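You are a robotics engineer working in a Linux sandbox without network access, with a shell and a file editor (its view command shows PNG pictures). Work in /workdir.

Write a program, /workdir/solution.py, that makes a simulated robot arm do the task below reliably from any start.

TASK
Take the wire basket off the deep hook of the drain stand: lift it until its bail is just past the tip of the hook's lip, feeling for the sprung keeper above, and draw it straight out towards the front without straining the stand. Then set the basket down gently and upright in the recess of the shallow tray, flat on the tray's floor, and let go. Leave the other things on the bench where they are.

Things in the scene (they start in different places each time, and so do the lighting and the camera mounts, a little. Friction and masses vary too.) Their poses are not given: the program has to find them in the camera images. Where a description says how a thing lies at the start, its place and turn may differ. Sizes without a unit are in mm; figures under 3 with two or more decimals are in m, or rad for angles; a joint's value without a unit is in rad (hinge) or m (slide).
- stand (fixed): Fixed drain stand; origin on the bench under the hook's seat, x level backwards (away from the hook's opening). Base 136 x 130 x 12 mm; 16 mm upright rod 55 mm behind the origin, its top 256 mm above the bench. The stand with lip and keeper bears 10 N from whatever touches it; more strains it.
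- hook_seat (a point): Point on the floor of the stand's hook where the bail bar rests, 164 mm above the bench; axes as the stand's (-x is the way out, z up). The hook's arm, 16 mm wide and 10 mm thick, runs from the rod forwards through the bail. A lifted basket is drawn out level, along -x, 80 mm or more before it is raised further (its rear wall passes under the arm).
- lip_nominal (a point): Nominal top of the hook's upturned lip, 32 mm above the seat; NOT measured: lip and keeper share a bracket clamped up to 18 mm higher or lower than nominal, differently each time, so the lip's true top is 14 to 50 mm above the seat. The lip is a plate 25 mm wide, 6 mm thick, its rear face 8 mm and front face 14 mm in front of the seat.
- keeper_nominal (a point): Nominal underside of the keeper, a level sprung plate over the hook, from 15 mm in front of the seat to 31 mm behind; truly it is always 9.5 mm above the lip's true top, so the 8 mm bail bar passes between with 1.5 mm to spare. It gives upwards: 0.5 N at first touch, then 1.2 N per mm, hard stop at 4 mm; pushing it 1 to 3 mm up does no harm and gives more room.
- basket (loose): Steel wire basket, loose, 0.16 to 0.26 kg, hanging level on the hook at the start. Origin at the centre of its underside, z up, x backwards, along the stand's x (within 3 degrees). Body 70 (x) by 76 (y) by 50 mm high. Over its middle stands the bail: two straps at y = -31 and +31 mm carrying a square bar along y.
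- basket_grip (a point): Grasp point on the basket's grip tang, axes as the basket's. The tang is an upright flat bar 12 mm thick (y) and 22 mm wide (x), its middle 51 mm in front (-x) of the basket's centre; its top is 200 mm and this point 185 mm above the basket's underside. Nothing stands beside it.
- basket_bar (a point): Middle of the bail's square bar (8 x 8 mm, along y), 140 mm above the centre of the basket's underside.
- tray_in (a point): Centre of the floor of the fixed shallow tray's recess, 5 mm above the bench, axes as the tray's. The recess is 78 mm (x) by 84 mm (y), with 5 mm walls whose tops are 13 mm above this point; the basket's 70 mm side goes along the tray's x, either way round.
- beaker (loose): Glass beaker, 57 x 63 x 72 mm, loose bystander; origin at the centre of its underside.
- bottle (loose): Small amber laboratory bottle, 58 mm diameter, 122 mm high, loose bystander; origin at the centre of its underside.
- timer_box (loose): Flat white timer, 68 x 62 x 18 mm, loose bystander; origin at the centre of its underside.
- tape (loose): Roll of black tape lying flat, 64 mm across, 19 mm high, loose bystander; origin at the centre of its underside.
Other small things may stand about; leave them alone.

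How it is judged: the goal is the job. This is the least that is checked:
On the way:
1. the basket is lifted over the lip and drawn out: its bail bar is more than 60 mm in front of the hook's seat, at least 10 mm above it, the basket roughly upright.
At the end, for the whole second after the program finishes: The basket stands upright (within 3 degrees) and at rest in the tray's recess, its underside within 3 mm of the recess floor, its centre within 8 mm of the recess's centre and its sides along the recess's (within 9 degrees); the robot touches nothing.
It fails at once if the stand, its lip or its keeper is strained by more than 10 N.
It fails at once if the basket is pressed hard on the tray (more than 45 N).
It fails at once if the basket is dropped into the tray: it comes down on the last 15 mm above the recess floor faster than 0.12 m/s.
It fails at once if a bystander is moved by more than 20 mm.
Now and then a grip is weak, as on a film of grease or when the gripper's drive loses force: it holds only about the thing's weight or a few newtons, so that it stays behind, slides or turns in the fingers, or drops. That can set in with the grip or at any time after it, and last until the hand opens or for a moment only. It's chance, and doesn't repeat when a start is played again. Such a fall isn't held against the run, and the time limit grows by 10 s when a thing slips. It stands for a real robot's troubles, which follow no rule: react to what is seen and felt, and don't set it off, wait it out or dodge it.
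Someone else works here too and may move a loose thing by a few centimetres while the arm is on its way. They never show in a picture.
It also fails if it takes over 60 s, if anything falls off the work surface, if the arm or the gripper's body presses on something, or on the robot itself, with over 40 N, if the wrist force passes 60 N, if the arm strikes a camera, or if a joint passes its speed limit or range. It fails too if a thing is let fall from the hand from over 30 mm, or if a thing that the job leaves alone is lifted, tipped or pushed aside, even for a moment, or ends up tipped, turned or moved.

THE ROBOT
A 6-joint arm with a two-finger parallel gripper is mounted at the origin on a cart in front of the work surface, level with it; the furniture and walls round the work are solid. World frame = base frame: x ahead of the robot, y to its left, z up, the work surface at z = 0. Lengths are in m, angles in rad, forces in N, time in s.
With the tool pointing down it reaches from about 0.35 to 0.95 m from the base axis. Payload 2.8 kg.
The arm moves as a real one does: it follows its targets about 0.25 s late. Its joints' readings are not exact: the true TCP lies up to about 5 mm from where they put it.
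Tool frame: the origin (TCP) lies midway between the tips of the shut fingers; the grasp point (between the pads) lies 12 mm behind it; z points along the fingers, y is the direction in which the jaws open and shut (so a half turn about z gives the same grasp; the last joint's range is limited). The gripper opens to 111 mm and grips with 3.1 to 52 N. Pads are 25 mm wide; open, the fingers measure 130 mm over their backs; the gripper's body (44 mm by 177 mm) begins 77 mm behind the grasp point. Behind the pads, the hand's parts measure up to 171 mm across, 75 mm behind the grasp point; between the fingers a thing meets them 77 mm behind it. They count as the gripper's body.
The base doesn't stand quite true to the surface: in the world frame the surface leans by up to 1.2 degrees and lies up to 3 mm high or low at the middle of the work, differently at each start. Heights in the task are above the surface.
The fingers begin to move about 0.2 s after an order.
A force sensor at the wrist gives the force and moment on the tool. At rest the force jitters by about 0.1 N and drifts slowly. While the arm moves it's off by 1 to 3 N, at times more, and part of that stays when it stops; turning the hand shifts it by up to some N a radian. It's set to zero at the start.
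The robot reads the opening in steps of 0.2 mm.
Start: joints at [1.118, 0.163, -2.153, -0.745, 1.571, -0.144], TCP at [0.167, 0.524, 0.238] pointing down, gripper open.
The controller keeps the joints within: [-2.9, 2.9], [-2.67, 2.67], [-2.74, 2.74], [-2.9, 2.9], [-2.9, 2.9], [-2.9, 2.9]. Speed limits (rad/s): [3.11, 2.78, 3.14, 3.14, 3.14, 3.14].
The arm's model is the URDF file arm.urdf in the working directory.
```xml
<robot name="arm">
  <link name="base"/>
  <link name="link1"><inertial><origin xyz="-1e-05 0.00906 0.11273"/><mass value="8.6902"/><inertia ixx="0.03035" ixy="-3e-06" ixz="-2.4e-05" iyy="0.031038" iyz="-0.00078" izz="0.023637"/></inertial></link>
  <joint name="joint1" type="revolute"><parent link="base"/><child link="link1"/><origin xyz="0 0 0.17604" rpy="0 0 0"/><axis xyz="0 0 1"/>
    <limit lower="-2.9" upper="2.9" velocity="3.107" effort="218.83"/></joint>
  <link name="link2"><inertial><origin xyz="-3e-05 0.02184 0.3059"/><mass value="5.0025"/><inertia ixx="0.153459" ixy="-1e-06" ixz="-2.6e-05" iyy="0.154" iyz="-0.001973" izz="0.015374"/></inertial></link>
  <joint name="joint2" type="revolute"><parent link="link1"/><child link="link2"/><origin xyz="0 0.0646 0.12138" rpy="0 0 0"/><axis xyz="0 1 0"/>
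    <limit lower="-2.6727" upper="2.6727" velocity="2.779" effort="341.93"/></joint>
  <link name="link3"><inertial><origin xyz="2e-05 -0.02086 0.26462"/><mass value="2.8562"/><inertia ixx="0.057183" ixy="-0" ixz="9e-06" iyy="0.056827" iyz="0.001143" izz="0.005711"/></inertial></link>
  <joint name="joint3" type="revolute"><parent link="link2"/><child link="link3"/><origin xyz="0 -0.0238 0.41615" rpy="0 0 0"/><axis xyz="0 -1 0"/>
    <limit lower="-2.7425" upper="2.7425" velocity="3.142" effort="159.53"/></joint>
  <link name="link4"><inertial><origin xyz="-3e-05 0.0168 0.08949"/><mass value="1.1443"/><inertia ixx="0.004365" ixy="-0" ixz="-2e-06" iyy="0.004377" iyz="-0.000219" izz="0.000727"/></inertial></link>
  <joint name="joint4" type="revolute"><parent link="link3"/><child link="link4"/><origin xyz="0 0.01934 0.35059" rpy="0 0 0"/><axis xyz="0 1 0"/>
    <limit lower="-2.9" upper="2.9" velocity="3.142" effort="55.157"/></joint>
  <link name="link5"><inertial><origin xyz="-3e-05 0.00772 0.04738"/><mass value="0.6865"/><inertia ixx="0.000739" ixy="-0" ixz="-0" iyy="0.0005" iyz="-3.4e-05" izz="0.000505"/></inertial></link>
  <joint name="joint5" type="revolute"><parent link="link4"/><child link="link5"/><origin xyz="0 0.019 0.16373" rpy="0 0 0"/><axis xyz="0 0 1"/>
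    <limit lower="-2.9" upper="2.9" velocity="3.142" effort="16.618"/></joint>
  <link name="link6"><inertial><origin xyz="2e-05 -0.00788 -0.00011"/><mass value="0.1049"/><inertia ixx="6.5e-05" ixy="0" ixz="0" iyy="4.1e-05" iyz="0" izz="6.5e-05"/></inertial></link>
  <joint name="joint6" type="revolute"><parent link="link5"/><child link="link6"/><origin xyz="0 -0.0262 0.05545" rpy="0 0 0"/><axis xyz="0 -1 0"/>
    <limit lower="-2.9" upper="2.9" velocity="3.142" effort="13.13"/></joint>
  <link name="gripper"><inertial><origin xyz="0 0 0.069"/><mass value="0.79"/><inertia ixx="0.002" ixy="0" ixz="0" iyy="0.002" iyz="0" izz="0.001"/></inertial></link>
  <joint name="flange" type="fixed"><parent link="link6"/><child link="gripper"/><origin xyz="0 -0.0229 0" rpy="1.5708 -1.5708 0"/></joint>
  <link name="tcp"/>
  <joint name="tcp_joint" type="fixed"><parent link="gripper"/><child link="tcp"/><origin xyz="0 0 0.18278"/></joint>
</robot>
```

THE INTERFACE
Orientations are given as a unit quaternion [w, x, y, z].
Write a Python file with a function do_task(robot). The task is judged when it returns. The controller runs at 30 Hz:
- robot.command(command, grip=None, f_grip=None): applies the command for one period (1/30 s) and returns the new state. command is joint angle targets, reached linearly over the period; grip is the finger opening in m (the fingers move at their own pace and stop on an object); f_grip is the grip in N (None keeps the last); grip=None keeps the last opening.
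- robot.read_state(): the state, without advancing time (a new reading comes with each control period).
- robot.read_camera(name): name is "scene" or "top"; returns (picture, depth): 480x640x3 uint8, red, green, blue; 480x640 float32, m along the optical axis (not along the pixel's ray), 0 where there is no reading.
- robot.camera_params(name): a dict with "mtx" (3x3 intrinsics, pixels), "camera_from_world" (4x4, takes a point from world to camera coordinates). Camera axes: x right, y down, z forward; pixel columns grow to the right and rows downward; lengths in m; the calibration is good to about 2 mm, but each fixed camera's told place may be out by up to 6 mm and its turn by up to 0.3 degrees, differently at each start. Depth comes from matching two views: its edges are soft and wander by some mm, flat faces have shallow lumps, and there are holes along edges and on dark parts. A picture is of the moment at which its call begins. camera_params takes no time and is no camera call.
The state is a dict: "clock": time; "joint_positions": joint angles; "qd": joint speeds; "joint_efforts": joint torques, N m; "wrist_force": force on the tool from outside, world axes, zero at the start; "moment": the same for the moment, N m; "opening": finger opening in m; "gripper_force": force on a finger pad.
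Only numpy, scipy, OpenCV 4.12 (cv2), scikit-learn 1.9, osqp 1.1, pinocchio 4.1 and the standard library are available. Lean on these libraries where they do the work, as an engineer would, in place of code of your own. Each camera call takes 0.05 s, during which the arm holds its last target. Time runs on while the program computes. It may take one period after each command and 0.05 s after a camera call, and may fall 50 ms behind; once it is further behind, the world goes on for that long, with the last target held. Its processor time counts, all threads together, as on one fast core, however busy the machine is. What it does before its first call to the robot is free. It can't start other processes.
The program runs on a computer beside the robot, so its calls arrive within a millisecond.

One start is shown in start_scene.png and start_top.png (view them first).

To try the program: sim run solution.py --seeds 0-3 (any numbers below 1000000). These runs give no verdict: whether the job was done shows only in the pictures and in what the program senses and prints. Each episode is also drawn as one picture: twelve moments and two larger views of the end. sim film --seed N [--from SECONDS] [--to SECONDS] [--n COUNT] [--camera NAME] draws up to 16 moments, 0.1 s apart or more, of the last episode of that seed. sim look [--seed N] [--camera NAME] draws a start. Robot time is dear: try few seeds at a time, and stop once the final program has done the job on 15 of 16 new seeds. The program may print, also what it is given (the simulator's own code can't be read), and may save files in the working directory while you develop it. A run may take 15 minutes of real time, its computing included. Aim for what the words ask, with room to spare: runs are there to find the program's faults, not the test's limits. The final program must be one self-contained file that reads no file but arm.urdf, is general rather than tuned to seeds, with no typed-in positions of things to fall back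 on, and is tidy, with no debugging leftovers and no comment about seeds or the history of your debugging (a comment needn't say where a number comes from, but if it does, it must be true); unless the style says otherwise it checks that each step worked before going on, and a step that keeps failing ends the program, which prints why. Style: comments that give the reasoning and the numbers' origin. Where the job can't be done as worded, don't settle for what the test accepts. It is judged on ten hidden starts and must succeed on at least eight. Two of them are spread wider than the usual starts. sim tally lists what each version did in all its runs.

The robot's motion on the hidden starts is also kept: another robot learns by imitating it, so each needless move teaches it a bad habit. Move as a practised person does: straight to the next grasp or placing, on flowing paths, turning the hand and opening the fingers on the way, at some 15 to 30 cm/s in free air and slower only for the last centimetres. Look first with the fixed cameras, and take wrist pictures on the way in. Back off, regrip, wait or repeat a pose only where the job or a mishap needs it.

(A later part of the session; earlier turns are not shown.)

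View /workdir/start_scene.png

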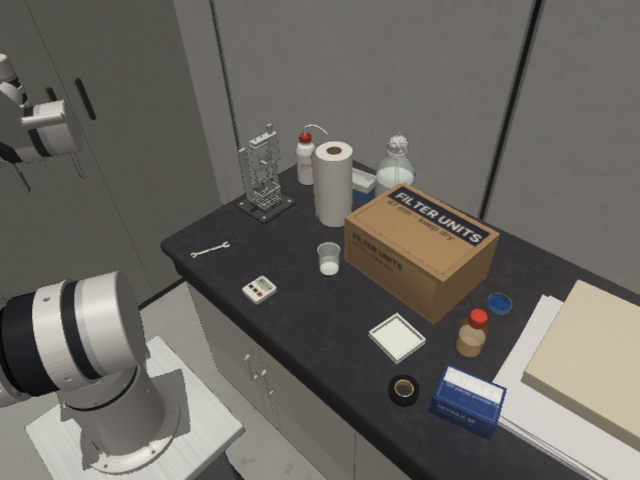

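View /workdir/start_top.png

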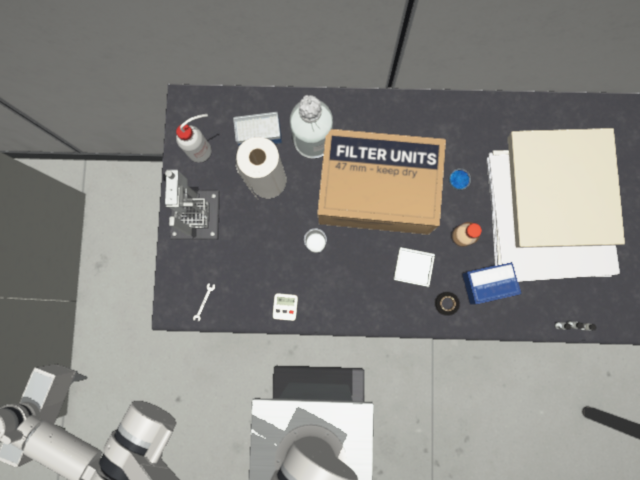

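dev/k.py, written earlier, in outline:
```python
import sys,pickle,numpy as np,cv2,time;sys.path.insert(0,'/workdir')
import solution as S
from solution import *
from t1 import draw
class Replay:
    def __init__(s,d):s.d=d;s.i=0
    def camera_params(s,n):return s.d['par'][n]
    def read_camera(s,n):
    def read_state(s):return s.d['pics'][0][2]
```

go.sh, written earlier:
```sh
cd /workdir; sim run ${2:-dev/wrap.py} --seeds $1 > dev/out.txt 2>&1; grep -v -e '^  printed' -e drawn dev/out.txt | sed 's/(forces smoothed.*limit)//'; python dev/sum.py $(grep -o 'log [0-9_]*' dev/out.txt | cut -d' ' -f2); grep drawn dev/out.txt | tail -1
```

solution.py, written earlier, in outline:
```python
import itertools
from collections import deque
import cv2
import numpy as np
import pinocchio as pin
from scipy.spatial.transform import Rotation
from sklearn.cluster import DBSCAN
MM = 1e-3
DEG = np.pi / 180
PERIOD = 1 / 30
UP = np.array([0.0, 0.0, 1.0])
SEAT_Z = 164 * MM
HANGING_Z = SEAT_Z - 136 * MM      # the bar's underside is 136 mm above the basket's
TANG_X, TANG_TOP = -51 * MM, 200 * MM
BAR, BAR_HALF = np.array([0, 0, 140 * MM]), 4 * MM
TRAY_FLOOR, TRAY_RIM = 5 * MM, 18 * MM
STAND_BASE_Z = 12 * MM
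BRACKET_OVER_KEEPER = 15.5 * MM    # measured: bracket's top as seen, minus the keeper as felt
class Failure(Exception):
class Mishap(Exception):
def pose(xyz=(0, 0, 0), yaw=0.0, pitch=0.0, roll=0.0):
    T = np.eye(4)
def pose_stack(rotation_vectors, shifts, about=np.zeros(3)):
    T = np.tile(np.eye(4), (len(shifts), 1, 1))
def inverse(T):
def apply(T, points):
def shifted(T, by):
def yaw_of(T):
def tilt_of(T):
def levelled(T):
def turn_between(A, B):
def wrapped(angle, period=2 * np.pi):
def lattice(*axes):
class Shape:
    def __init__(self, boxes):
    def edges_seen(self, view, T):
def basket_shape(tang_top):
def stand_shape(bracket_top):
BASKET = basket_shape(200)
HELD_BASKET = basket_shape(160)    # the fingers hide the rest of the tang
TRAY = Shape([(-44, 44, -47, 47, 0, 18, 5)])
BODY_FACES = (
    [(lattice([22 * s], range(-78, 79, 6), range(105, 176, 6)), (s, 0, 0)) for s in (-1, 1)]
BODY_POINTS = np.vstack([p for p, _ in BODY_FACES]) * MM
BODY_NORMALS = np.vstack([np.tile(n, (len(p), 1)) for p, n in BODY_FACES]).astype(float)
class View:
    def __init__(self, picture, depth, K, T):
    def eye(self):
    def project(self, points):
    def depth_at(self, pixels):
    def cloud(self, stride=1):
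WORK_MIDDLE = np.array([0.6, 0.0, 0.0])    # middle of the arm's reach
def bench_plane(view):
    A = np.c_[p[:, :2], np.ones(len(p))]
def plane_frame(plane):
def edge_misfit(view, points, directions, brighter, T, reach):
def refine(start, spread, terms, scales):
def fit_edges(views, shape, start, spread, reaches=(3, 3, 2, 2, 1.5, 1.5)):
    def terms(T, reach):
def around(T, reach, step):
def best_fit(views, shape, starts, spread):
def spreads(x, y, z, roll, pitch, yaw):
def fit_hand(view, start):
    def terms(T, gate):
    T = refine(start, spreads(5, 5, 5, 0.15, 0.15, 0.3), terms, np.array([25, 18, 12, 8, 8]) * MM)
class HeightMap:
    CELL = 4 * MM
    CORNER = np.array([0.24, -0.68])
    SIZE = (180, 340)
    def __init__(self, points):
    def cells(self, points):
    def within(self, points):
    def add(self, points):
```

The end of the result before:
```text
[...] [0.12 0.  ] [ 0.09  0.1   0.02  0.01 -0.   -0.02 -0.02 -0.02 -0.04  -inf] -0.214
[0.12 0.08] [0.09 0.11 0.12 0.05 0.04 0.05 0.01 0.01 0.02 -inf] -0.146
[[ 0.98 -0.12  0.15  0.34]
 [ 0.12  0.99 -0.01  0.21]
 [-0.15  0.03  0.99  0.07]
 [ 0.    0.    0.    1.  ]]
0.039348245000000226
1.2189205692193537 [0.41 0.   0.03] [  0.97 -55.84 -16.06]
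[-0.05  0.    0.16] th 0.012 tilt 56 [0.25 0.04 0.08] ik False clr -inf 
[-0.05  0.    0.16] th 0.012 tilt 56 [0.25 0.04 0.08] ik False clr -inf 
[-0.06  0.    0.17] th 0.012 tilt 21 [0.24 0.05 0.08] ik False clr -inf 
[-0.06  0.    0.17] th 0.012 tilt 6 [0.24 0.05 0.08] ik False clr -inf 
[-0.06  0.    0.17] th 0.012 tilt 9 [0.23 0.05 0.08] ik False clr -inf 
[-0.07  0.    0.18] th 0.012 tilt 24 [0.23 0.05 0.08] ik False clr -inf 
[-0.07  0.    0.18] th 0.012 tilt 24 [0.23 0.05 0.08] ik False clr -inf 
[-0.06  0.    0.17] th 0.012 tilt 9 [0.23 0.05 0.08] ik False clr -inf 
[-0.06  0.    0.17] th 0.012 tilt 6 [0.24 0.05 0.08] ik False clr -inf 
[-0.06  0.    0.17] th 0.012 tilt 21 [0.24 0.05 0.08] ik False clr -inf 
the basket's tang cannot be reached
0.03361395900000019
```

```bash
cd /workdir && bash dev/go.sh 24 dev/fault.py; sim film --seed 24 --from 9 --n 16
```

```text
seed 24: ran (25.73 s, 2.63 s of it while the program computed)
  peaks : {'wrist_N': 14.89, 'joint_speed': 0.25}
    8.6 s: the basket did not come out freely
    The basket stands in the tray.
    final (mm) [ 0.1 -1.4  1.4] tilt 0.2 yaw -0.4 | stand [0.57 0.23] 6 keeper 214 tray [ 0.4  -0.16] 15
    log 15329_490
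1 run
15329_490 close: up push 0.2 side 2.3 | keeper+draw: down 2.1 side 1.1 | land 16.7 T 24.4 pics 18
seed 24 drawn, picture: /workdir/pics/film_55_24.png
picture: /workdir/pics/part_0_24.png
```

View /workdir/pics/part_0_24.png

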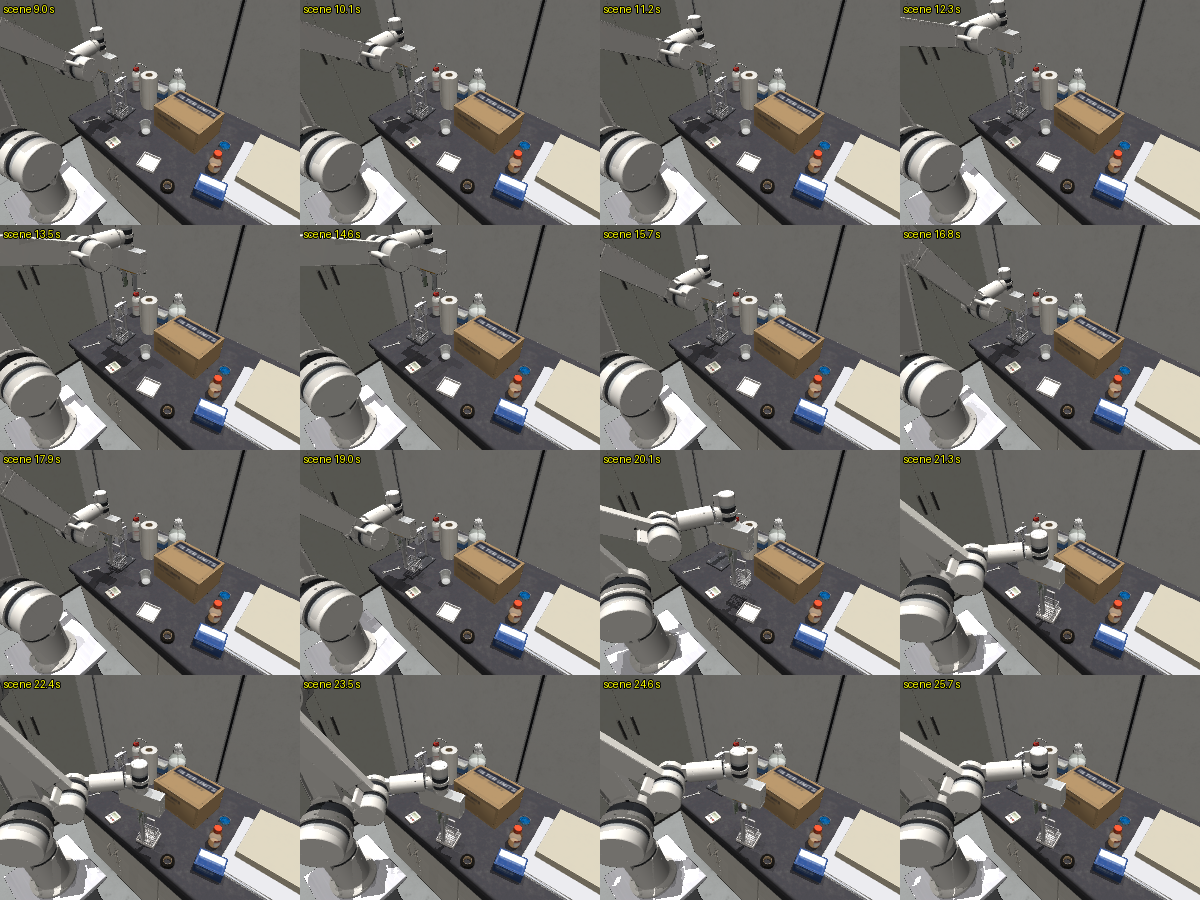

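```bash
cd /workdir && echo '["draw_out",1.1,0.017,0.5]' > dev/fault.json; bash dev/go.sh 24 dev/fault.py; sim film --seed 24 --from 9 --n 16
```

```text
seed 24: ran (22.74 s, 1.57 s of it while the program computed)
  peaks : {'wrist_N': 15.26, 'joint_speed': 0.43}
    8.7 s: the basket did not come out freely
    The basket stands in the tray.
    final (mm) [ 0.1 -0.2  1.2] tilt 0.2 yaw 0.3 | stand [0.57 0.23] 6 keeper 214 tray [ 0.4  -0.16] 15
    log 15380_552
1 run
15380_552 close: up push 0.2 side 1.5 | keeper+draw: down 2.1 side 0.9 | land 17.3 T 21.4 pics 16
seed 24 drawn, picture: /workdir/pics/film_56_24.png
picture: /workdir/pics/part_1_24.png
```

View /workdir/pics/part_1_24.png

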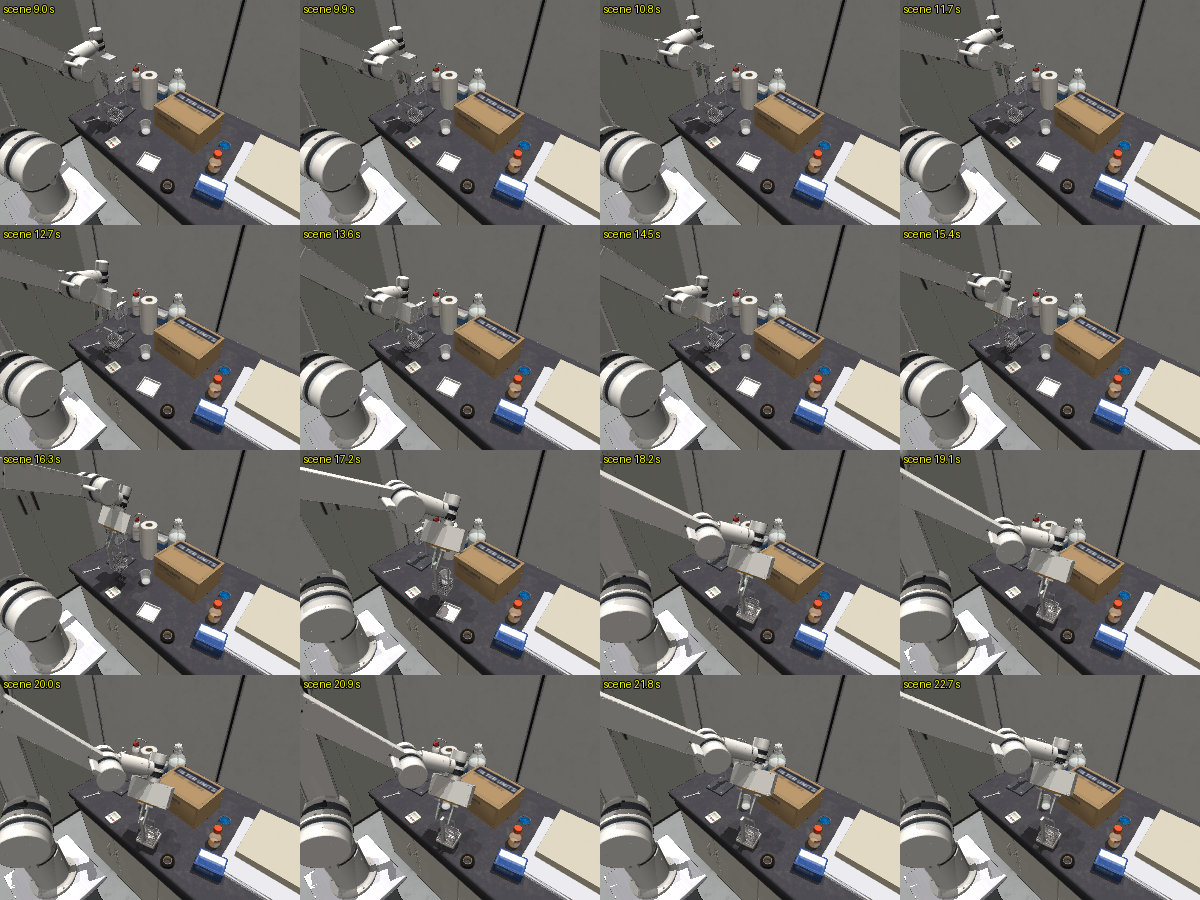

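```bash
cd /workdir && awk 'length>119' solution.py; grep -n -i -e seed -e dbg -e debug solution.py; md5sum solution.py; sim run solution.py --seeds 200-203
```

```text
70716e31255adfc23de24aa884f41215  solution.py
seed 200: ran (14.71 s, 0.28 s of it while the program computed)
  peaks (forces smoothed over 0.04 s; joint_speed as a share of its limit): {'wrist_N': 16.37, 'joint_speed': 0.25}
  printed:
    The basket stands in the tray.
seed 201: ran (15.38 s, 0.25 s of it while the program computed)
  peaks (forces smoothed over 0.04 s; joint_speed as a share of its limit): {'wrist_N': 16.25, 'joint_speed': 0.23}
  printed:
    The basket stands in the tray.
seed 202: ran (23.02 s, 0.3 s of it while the program computed)
  peaks (forces smoothed over 0.04 s; joint_speed as a share of its limit): {'wrist_N': 16.17, 'joint_speed': 0.22}
  printed:
    7.2 s: the basket has slipped in the fingers
    The basket stands in the tray.
seed 203: ran (15.68 s, 0.25 s of it while the program computed)
  peaks (forces smoothed over 0.04 s; joint_speed as a share of its limit): {'wrist_N': 8.33, 'joint_speed': 0.24}
  printed:
    The basket stands in the tray.
seed 200 drawn, picture: /workdir/pics/film_60_200.png
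seed 201 drawn, picture: /workdir/pics/film_60_201.png
seed 202 drawn, picture: /workdir/pics/film_60_202.png
seed 203 drawn, picture: /workdir/pics/film_60_203.png
4 run
```

View /workdir/pics/film_60_202.png

```bash
cd /workdir && sim run solution.py --seeds 204-209 | sed 's/(forces smoothed.*limit)//'
```

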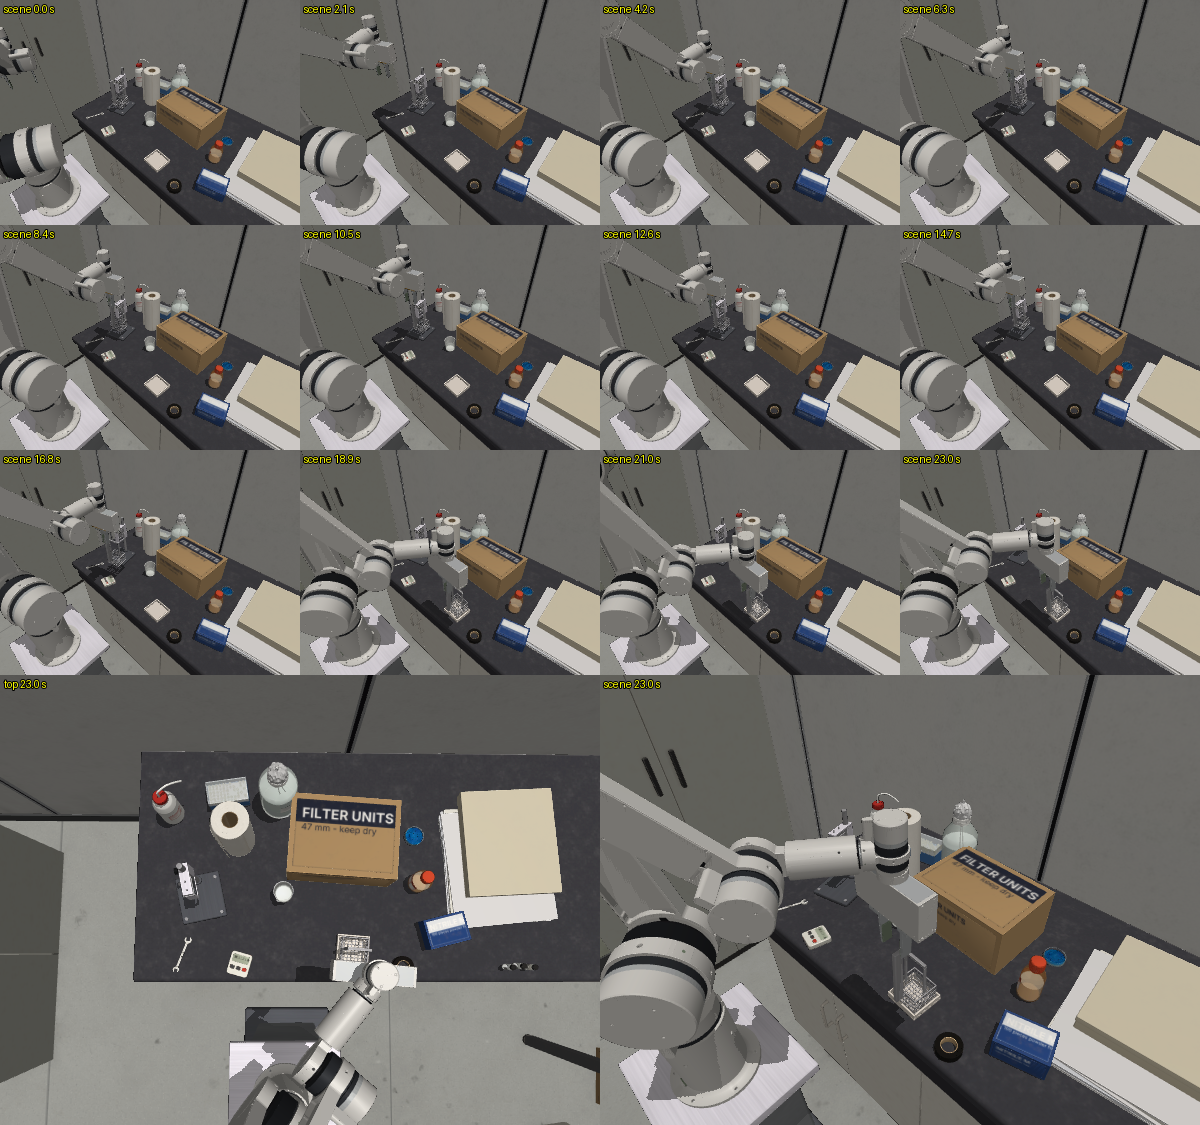

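```text
seed 204: ran (15.42 s, 0.28 s of it while the program computed)
  peaks : {'wrist_N': 10.74, 'joint_speed': 0.24}
  printed:
    The basket stands in the tray.
seed 205: ran (24.69 s, 0.28 s of it while the program computed)
  peaks : {'wrist_N': 10.96, 'joint_speed': 0.25}
  printed:
    6.9 s: the basket has slipped in the fingers
    The basket stands in the tray.
seed 206: ran (24.27 s, 0.28 s of it while the program computed)
  peaks : {'wrist_N': 6.66, 'joint_speed': 0.4}
  printed:
    5.6 s: the basket has slipped in the fingers
    The basket stands in the tray.
seed 207: ran (15.56 s, 0.26 s of it while the program computed)
  peaks : {'wrist_N': 11.75, 'joint_speed': 0.21}
  printed:
    The basket stands in the tray.
seed 208: ran (24.37 s, 0.32 s of it while the program computed)
  peaks : {'wrist_N': 11.89, 'joint_speed': 0.23}
  printed:
    6.7 s: the basket has slipped in the fingers
    The basket stands in the tray.
seed 209: ran (14.57 s, 0.28 s of it while the program computed)
  peaks : {'wrist_N': 12.34, 'joint_speed': 0.24}
  printed:
    The basket stands in the tray.
seed 204 drawn, picture: /workdir/pics/film_66_204.png
seed 205 drawn, picture: /workdir/pics/film_66_205.png
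seed 206 drawn, picture: /workdir/pics/film_66_206.png
seed 207 drawn, picture: /workdir/pics/film_66_207.png
seed 208 drawn, picture: /workdir/pics/film_66_208.png
seed 209 drawn, picture: /workdir/pics/film_66_209.png
6 run
```

```bash
cd /workdir && sim film --seed 206 --from 4.5 --to 8 --n 16; sim film --seed 205 --from 5 --to 8.5 --n 16;  bash dev/go.sh 202,205,206,208; cat dev/m.py
```

```text
picture: /workdir/pics/part_2_206.png
picture: /workdir/pics/part_3_205.png
seed 202: ran (15.17 s, 0.28 s of it while the program computed)
  peaks : {'wrist_N': 10.92, 'joint_speed': 0.22}
    The basket stands in the tray.
    final (mm) [ 1.1 -0.2  2. ] tilt 0.2 yaw -0.6 | stand [0.56 0.25] 14 keeper 194 tray [ 0.41 -0.2 ] -5
    log 15559_842
seed 205: ran (14.7 s, 0.27 s of it while the program computed)
  peaks : {'wrist_N': 11.38, 'joint_speed': 0.25}
    The basket stands in the tray.
    final (mm) [1.1 0.3 2.8] tilt 0.3 yaw 0.5 | stand [0.6  0.28] -6 keeper 203 tray [ 0.51 -0.02] -8
    log 15564_845
seed 206: ran (14.6 s, 0.27 s of it while the program computed)
  peaks : {'wrist_N': 14.99, 'joint_speed': 0.37}
    The basket stands in the tray.
    final (mm) [ 1.6 -1.3  3.8] tilt 0.4 yaw -0.3 | stand [0.51 0.14] -0 keeper 210 tray [ 0.43 -0.03] 12
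    log 15563_846
seed 208: ran (15.17 s, 0.27 s of it while the program computed)
  peaks : {'wrist_N': 9.92, 'joint_speed': 0.23}
    The basket stands in the tray.
    final (mm) [-1.5  1.   5.6] tilt 0.5 yaw -1.4 | stand [0.51 0.17] 7 keeper 195 tray [ 0.47 -0.26] -27
    log 15560_849
4 run
15559_842 close: up push 0.3 side 0.7 | keeper+draw: down 1.9 side 1.0 | land 13.9 T 13.8 pics 10
15564_845 close: up push 0.4 side 2.9 | keeper+draw: down 2.7 side 1.2 | land 12.7 T 13.3 pics 10
15563_846 close: up push 0.4 side 2.5 | keeper+draw: down 2.4 side 1.0 | land 16.8 T 13.2 pics 10
15560_849 close: up push 1.1 side 4.1 | keeper+draw: down 2.3 side 1.4 | land 12.2 T 13.8 pics 10
seed 208 drawn, picture: /workdir/pics/film_70_208.png
# margins of the force thresholds in undisturbed runs
import sys,pickle,numpy as np
for n in sys.argv[1:]:
    d=pickle.load(open(f'/workdir/data/r{n}.pkl','rb'));L=d['log'];tag=np.array([l['tag'] for l in L]);F=np.array([l['wrist_force'] for l in L])
    k=np.where(tag=='deliver')[0];b=max(np.linalg.norm(F[i-1:i+1].mean(0)-F[i-11:i-3].mean(0)) for i in k)
    t=[p[2]['clock'] for p in d['pics'] if p[1]=='grasp'][0];i0=[i for i,l in enumerate(L) if l['clock']<=t][-1];c=np.where(tag=='close_fingers')[0][0]
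    print(n,'bump %.1f'%b,'descent %.1f'%max(F[i-1:i+1,2].mean()-F[i0-7:i0+1,2].mean() for i in range(i0+1,c)),[ (round(p[2]['clock'],1),[l['tag'] for l in L if l['clock']<=p[2]['clock']][-1][:5]) for p in d['pics'] if p[1]=='measure_in_hand'])
```

View /workdir/pics/part_3_205.png

```bash
cd /workdir/dev && python m.py 15559_842 15564_845 15563_846 15560_849; cat > gm.py <<'E'
# margin of the slip tests in undisturbed runs
from k import *
for n in sys.argv[1:]:
    d=pickle.load(open(f'/workdir/data/r{n}.pkl','rb'));L=d['log'];tag=np.array([l['tag'] for l in L])
    W=np.array([np.r_[l['wrist_force'],l['moment']] for l in L]);c=np.where(tag=='close_fingers')[0]
    e=[i for i in c if L[i]['opening']>0.022][-1];E=W[e-5:e+1].mean(0)
    k=np.where(tag=='feel_for_keeper')[0];m=[]
    for i in k[10:]:
        T=L[i]['target'];ax=T[:3,1];s=np.sign(np.cross((T@L[i]['in_hand']-T)[:3,3],-UP)@ax);m.append(s*(W[i-14:i+1].mean(0)-E)[3:]@ax)
    print(n,'feel %.1f-%.1f s'%(L[k[0]]['clock'],L[k[-1]]['clock']),'moment min %.3f max %.3f'%(min(m),max(m)))
E
python gm.py 15559_842 15564_845 15563_846 15560_849
```

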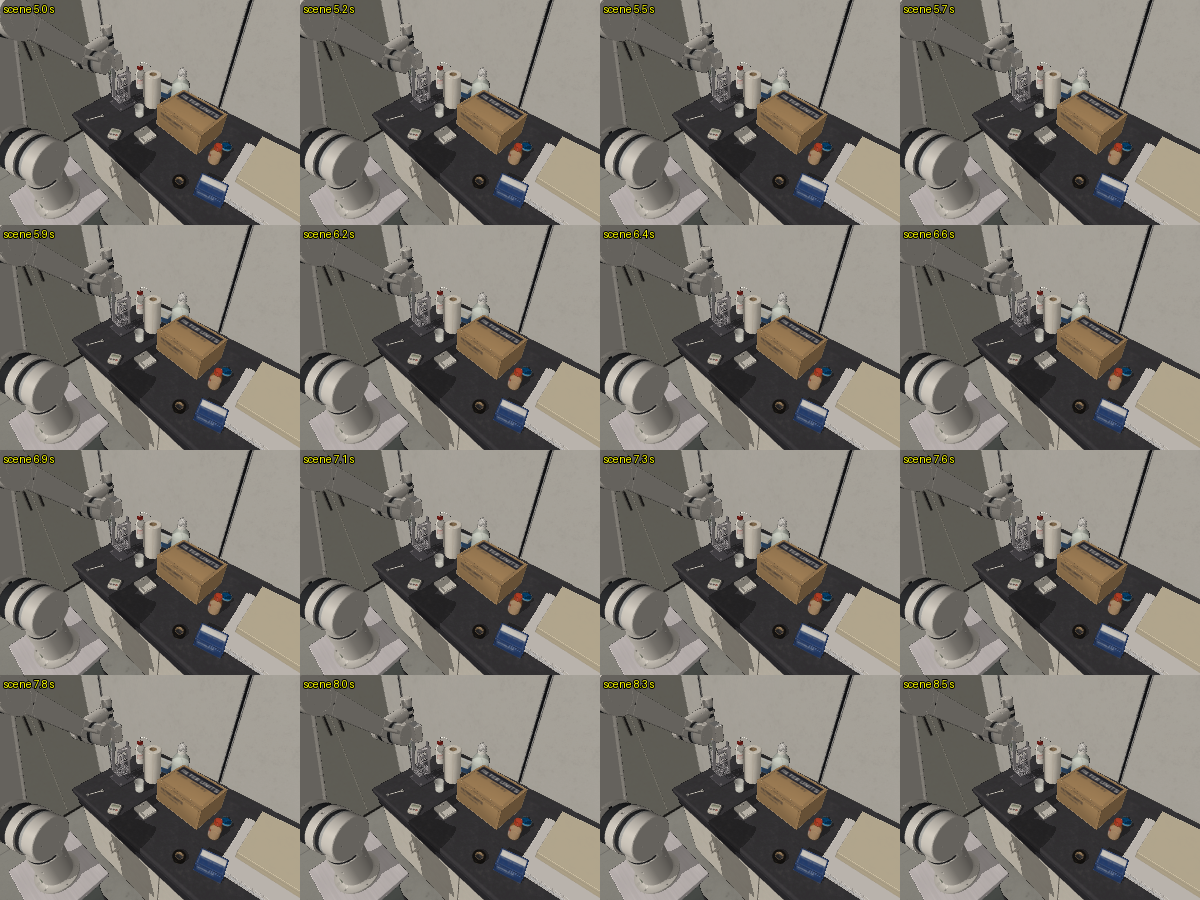

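```text
15559_842 bump 3.8 descent 1.1 [(6.4, 'unhoo'), (10.2, 'set_i')]
15564_845 bump 3.3 descent 1.2 [(6.3, 'unhoo'), (9.9, 'set_i')]
15563_846 bump 2.8 descent 0.0 [(6.8, 'unhoo'), (9.8, 'set_i')]
15560_849 bump 3.7 descent 1.1 [(6.8, 'unhoo'), (10.5, 'set_i')]
15559_842 feel 4.8-6.3 s moment min 0.093 max 0.102
15564_845 feel 5.1-6.2 s moment min 0.081 max 0.101
15563_846 feel 5.3-6.7 s moment min 0.098 max 0.116
15560_849 feel 5.0-6.7 s moment min 0.107 max 0.115
```

```bash
cd /workdir && bash dev/go.sh 210-215; md5sum solution.py; sim tally | tail -6; ls pics | grep -E 'film_.*_2[01][0-9]\.png'
```

```text
seed 210: ran (15.29 s, 0.26 s of it while the program computed)
  peaks : {'wrist_N': 12.47, 'joint_speed': 0.22}
    The basket stands in the tray.
    final (mm) [ 0.3 -0.6  1.9] tilt 0.3 yaw 0.0 | stand [0.58 0.32] 10 keeper 218 tray [ 0.45 -0.11] 14
    log 15634_971
seed 211: ran (15.86 s, 0.28 s of it while the program computed)
  peaks : {'wrist_N': 8.79, 'joint_speed': 0.2}
    2.8 s: the basket has been moved
    The basket stands in the tray.
    final (mm) [ 1.5 -1.2  4.6] tilt 0.2 yaw -0.7 | stand [0.62 0.31] 11 keeper 192 tray [ 0.51 -0.05] -5
    log 15642_972
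seed 212: ran (16.94 s, 0.26 s of it while the program computed)
  peaks : {'wrist_N': 10.24, 'joint_speed': 0.21}
    8.1 s: the basket has slipped, but is past the lip
    The basket stands in the tray.
    final (mm) [-1.2  0.7  2.9] tilt 0.2 yaw -0.5 | stand [0.58 0.28] 16 keeper 196 tray [ 0.53 -0.19] -2
    log 15632_975
seed 213: ran (31.59 s, 0.29 s of it while the program computed)
  peaks : {'wrist_N': 13.27, 'joint_speed': 0.24}
    5.0 s: the basket has slipped in the fingers
    12.8 s: the basket has slipped in the fingers
    26.1 s: the basket landed on the tray's wall; moving it off that side
    The basket stands in the tray.
    final (mm) [1.5 0.6 4.8] tilt 0.1 yaw -0.7 | stand [0.58 0.3 ] 2 keeper 198 tray [ 0.49 -0.04] -15
    log 15647_974
seed 214: stopped at 46.53 s: the program stopped with an error, or used up its computing time (46.53 s, 0.28 s of it while the program computed)
  peaks : {'wrist_N': 7.46, 'joint_speed': 0.21}
    Traceback (most recent call last):
      File "/workdir/dev/wrap.py", line 27, in do_task
        def do_task(robot): run(Log(robot))
                            ~~~^^^^^^^^^^^^
      File "/workdir/dev/wrap.py", line 26, in run
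        pickle.dump(dict(log=L.log,pics=L.pics,scene={k:v for k,v in vars(sc).items() if k not in('robot','heights')} if sc else None,par={n:L.camera_params(n) for n in('scene','top')}),open(f'/workdir/data/r{name}.pkl','wb'));print('log',name)
        ~~~~~~~~~~~^^^^^^^^^^^^^^^^^^^^^^^^^^^^^^^^^^^^^^^^^^^^^^^^^^^^^^^^^^^^^^^^^^^^^^^^^^^^^^^^^^^^^^^^^^^^^^^^^^^^^^^^^^^^^^^^^^^^^^^^^^^^^^^^^^^^^^^^^^^^^^^^^^^^^^^^^^^^^^^^^^^^^^^^^^^^^^^^^^^^^^^^^^^^^^^^^^^^^^^^^^^^^^^
    OSError: [Errno 27] File too large
    5.2 s: the basket has slipped in the fingers
    13.0 s: the basket did not come out freely
    22.3 s: the basket has slipped in the fingers
    32.1 s: the basket did not come out freely
    42.0 s: the basket did not come out freely
    Stopped: the basket is not in the tray after 5 attempts
    final (mm) [ 92.3 233.   28. ] tilt 0.0 yaw 6.3 | stand [0.52 0.17] 20 keeper 203 tray [ 0.5  -0.07] 14
seed 215: ran (15.19 s, 0.28 s of it while the program computed)
  peaks : {'wrist_N': 11.36, 'joint_speed': 0.24}
    The basket stands in the tray.
    final (mm) [-1.7  0.6  4.2] tilt 0.1 yaw -1.0 | stand [0.49 0.03] 18 keeper 219 tray [ 0.45 -0.24] -19
    log 15650_21
6 run
15634_971 close: up push 0.2 side 1.8 | keeper+draw: down 2.2 side 0.8 | land 14.3 T 13.9 pics 10
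15642_972 early slip
15632_975 close: up push 0.3 side 1.2 | keeper+draw: down 2.3 side 1.3 | land 12.8 T 15.6 pics 11
15647_974 close: up push 0.3 side 1.4 | keeper+draw: down 0.3 side 0.3 | land 17.1 T 30.2 pics 24
15650_21 close: up push 0.3 side 1.8 | keeper+draw: down 2.4 side 1.4 | land 13.2 T 13.8 pics 11
seed 215 drawn, picture: /workdir/pics/film_76_215.png
70716e31255adfc23de24aa884f41215  solution.py
version 5, dev/fault.py: 4 runs, on seeds 6,9-11; peak wrist force 22 N, highest fall 586 mm, largest shift of a thing to be left alone 0 mm
version 6, dev/fault.py: 3 runs, on seeds 12-14; peak wrist force 4 N, highest fall 73 mm, largest shift of a thing to be left alone 18 mm
version 7, dev/fault.py: 15 runs, on seeds 12-15,20-24; peak wrist force 15 N, highest fall 84 mm, largest shift of a thing to be left alone 18 mm
version 8, dev/tray_err.py: 3 runs, on seeds 16-18; peak wrist force 36 N, highest fall 0 mm, largest shift of a thing to be left alone 0 mm
version 9, dev/wrap.py: 18 runs, on seeds 100-107,202,205-206,208,210-215; peak wrist force 42 N, highest fall 9 mm, largest shift of a thing to be left alone 0 mm
version 10, solution.py as it stands: 10 runs, on seeds 200-209; peak wrist force 16 N, highest fall 12 mm, largest shift of a thing to be left alone 0 mm
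film_60_200.png
film_60_201.png
film_60_202.png
film_60_203.png
film_66_204.png
film_66_205.png
film_66_206.png
film_66_207.png
film_66_208.png
film_66_209.png
film_70_202.png
film_70_205.png
film_70_206.png
film_70_208.png
film_76_210.png
film_76_211.png
film_76_212.png
film_76_213.png
film_76_214.png
film_76_215.png
```

```bash
cd /workdir && ls -laS data | head -5; du -sh data; cat dev/pl.py dev/sh.py; sim film --seed 214 --from 4 --to 20 --n 16
```

View /workdir/pics/film_76_214.png

```text
total 1803604
-rw-r--r-- 1 agent agent 67108864 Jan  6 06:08 r15683_12.pkl
-rw-r--r-- 1 agent agent 56847223 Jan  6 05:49 r14573_474.pkl
-rw-r--r-- 1 agent agent 54584623 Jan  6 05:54 r14870_891.pkl
-rw-r--r-- 1 agent agent 54499506 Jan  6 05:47 r14420_295.pkl
1.8G	data
import sys,pickle,numpy as np;sys.path.insert(0,'/workdir')
from plot import *;import solution as S
d=pickle.load(open(f'/workdir/data/r{sys.argv[1]}.pkl','rb'));a,b=(map(float,sys.argv[2:4]) if len(sys.argv)>2 else (0,99))
L=[l for l in d['log'] if a<l['clock']<b];g=lambda k:np.array([l[k] for l in L]);sc=d['scene'];Wi=S.inverse(sc['world_from_bench']);Si=S.inverse(sc['stand'])
H=np.array([S.shifted(Wi@S.forward(l['joint_positions']),l['err']) for l in L]);t=g('clock');R=H[:,:3,:3]
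F=np.einsum('nij,ni->nj',R,g('wrist_force'));M=np.einsum('nij,ni->nj',R,g('moment'));X=(Si@H)[:,:3,3];T=(Si@g('target'))[:,:3,3]
sp=np.linalg.norm(np.gradient(X,t,axis=0),axis=1)
plots(t,[('F hand',F.clip(-12,12)),('M hand',M.clip(-.5,.5)),('z',np.c_[T[:,2],X[:,2]]*1e3),('x,y stand',np.c_[X[:,:2]]*1e3 if b>50 else X[:,0]*1e3),('speed',sp),('open, gf',np.c_[g('opening')*1e3,g('gripper_force')])],'/workdir/pics/a.png',tags=g('tag'))
# crops of the logged pictures
import sys,pickle,numpy as np,cv2;sys.path.insert(0,'/workdir')
from solution import *
from t1 import draw
d=pickle.load(open(f'/workdir/data/r{sys.argv[1]}.pkl','rb'));sc=d['scene'];Wi=inverse(sc['world_from_bench']);ims=[]
t0=float(sys.argv[2])
for nm,tag,st,p in d['pics']:
    if st['clock']<t0:continue
    v=View(*p,*sc['cameras'][nm]);H=Wi@forward(st['joint_positions']);c=H[:3,3].copy();c[2]=.11
    im=draw(v,[],c,(60,65),3);cv2.putText(im,'%s %.1f'%(tag,st['clock']),(5,15),0,.5,(0,255,255));ims.append(im)
ims=ims[:12];ims+=[ims[0]*0]*(-len(ims)%4)
cv2.imwrite('/workdir/pics/b.png',np.vstack([np.hstack(ims[i:i+4]) for i in range(0,len(ims),4)]))
picture: /workdir/pics/part_4_214.png
```

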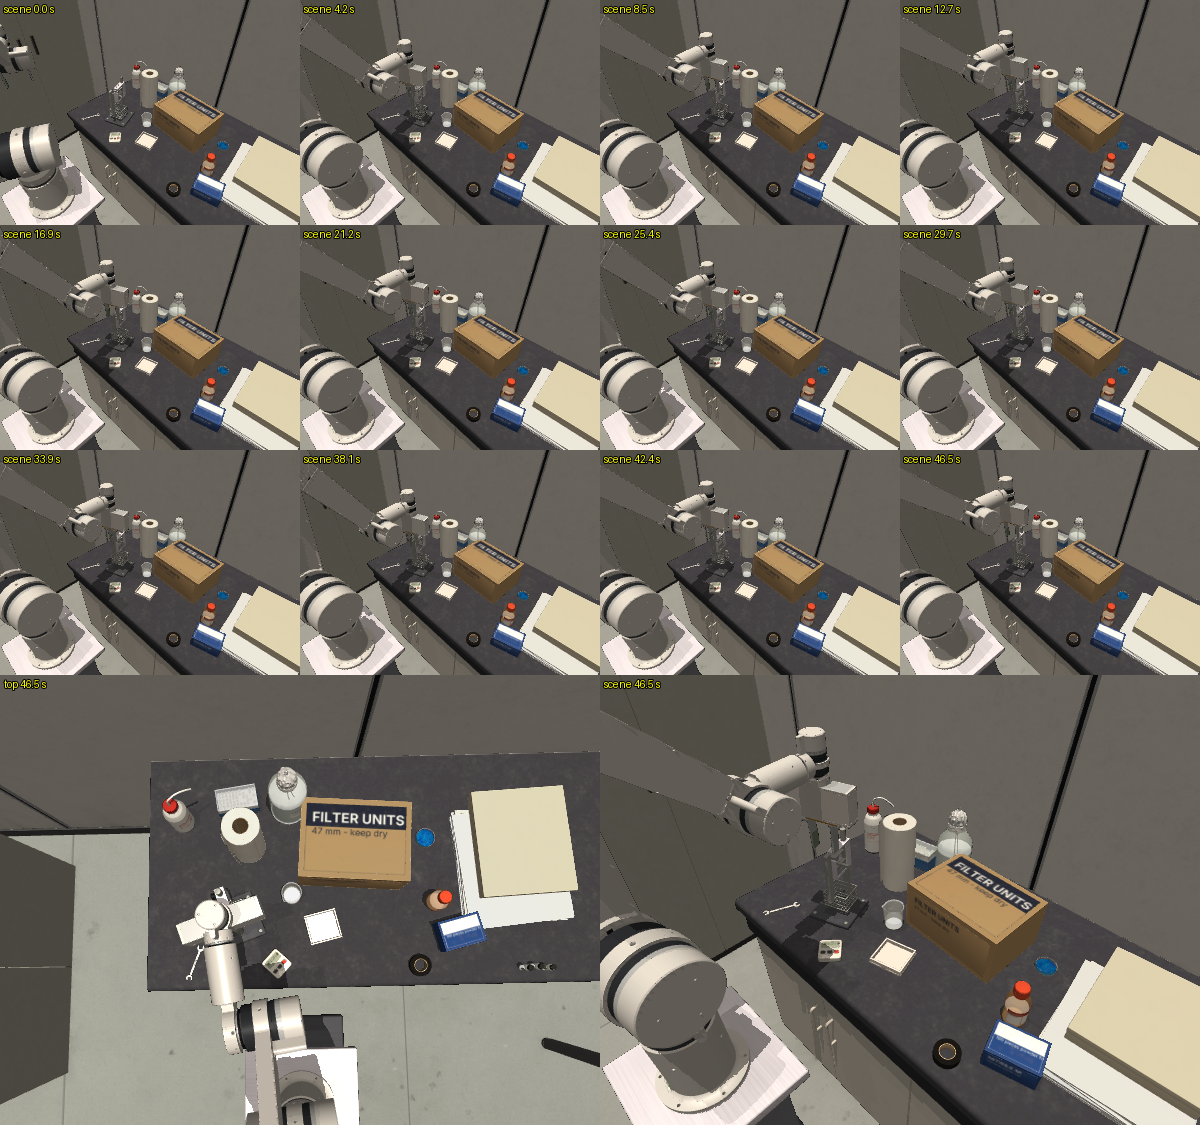

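```bash
cd /workdir/dev && cat > salv.py <<'E'
import sys,pickle,numpy as np;sys.path.insert(0,'/workdir')
import solution as S
u=pickle._Unpickler(open('../data/r15683_12.pkl','rb'))
try:u.load()
except BaseException as e:print(type(e))
st=[x for m in u.metastack for x in m]+list(u.stack)
log=st[st.index('log')+1] if False else next(x for x in st if isinstance(x,list) and len(x)>100)
pics=[x for x in st if isinstance(x,tuple) and len(x)==4 and x[0] in('scene','top')]
print(len(log),len(pics),[(p[0],p[1],round(p[2]['clock'],1)) for p in pics])
pickle.dump((log,pics[:26]),open('../data/salv214.pk','wb'))
E
python salv.py
sed -i 's/pics=L.pics,/pics=L.pics[:28],/' wrap.py
cd ..; bash dev/go.sh 214
```

```text
<class 'EOFError'>
1326 30 [('scene', '__init__', 0.0), ('top', '__init__', 0.1), ('top', '__init__', 0.1), ('top', '__init__', 0.1), ('scene', 'grasp', 2.8), ('scene', 'grasp', 3.5), ('top', 'grasp', 3.6), ('scene', 'measure_in_hand', 5.6), ('scene', 'locate_basket', 7.5), ('top', 'locate_basket', 7.6), ('scene', 'grasp', 8.1), ('scene', 'grasp', 8.8), ('top', 'grasp', 8.8), ('scene', 'measure_in_hand', 12.1), ('scene', 'measure_in_hand', 13.0), ('scene', 'measure_in_hand', 13.4), ('scene', 'locate_basket', 17.3), ('top', 'locate_basket', 17.4), ('scene', 'grasp', 17.8), ('scene', 'grasp', 18.5), ('top', 'grasp', 18.6), ('scene', 'measure_in_hand', 22.3), ('scene', 'measure_in_hand', 22.8), ('scene', 'locate_basket', 26.7), ('top', 'locate_basket', 26.7), ('scene', 'grasp', 27.2), ('scene', 'grasp', 27.9), ('top', 'grasp', 27.9), ('scene', 'measure_in_hand', 31.2), ('scene', 'measure_in_hand', 32.1)]
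seed 214: ran (14.63 s, 0.27 s of it while the program computed)
  peaks : {'wrist_N': 10.19, 'joint_speed': 0.21}
    The basket stands in the tray.
    final (mm) [-0.  -0.9  2.1] tilt 0.2 yaw -0.4 | stand [0.52 0.17] 20 keeper 203 tray [ 0.5  -0.07] 14
    log 15732_157
1 run
15732_157 close: up push 1.1 side 3.7 | keeper+draw: down 2.1 side 1.0 | land 12.2 T 13.3 pics 10
seed 214 drawn, picture: /workdir/pics/film_77_214.png
```

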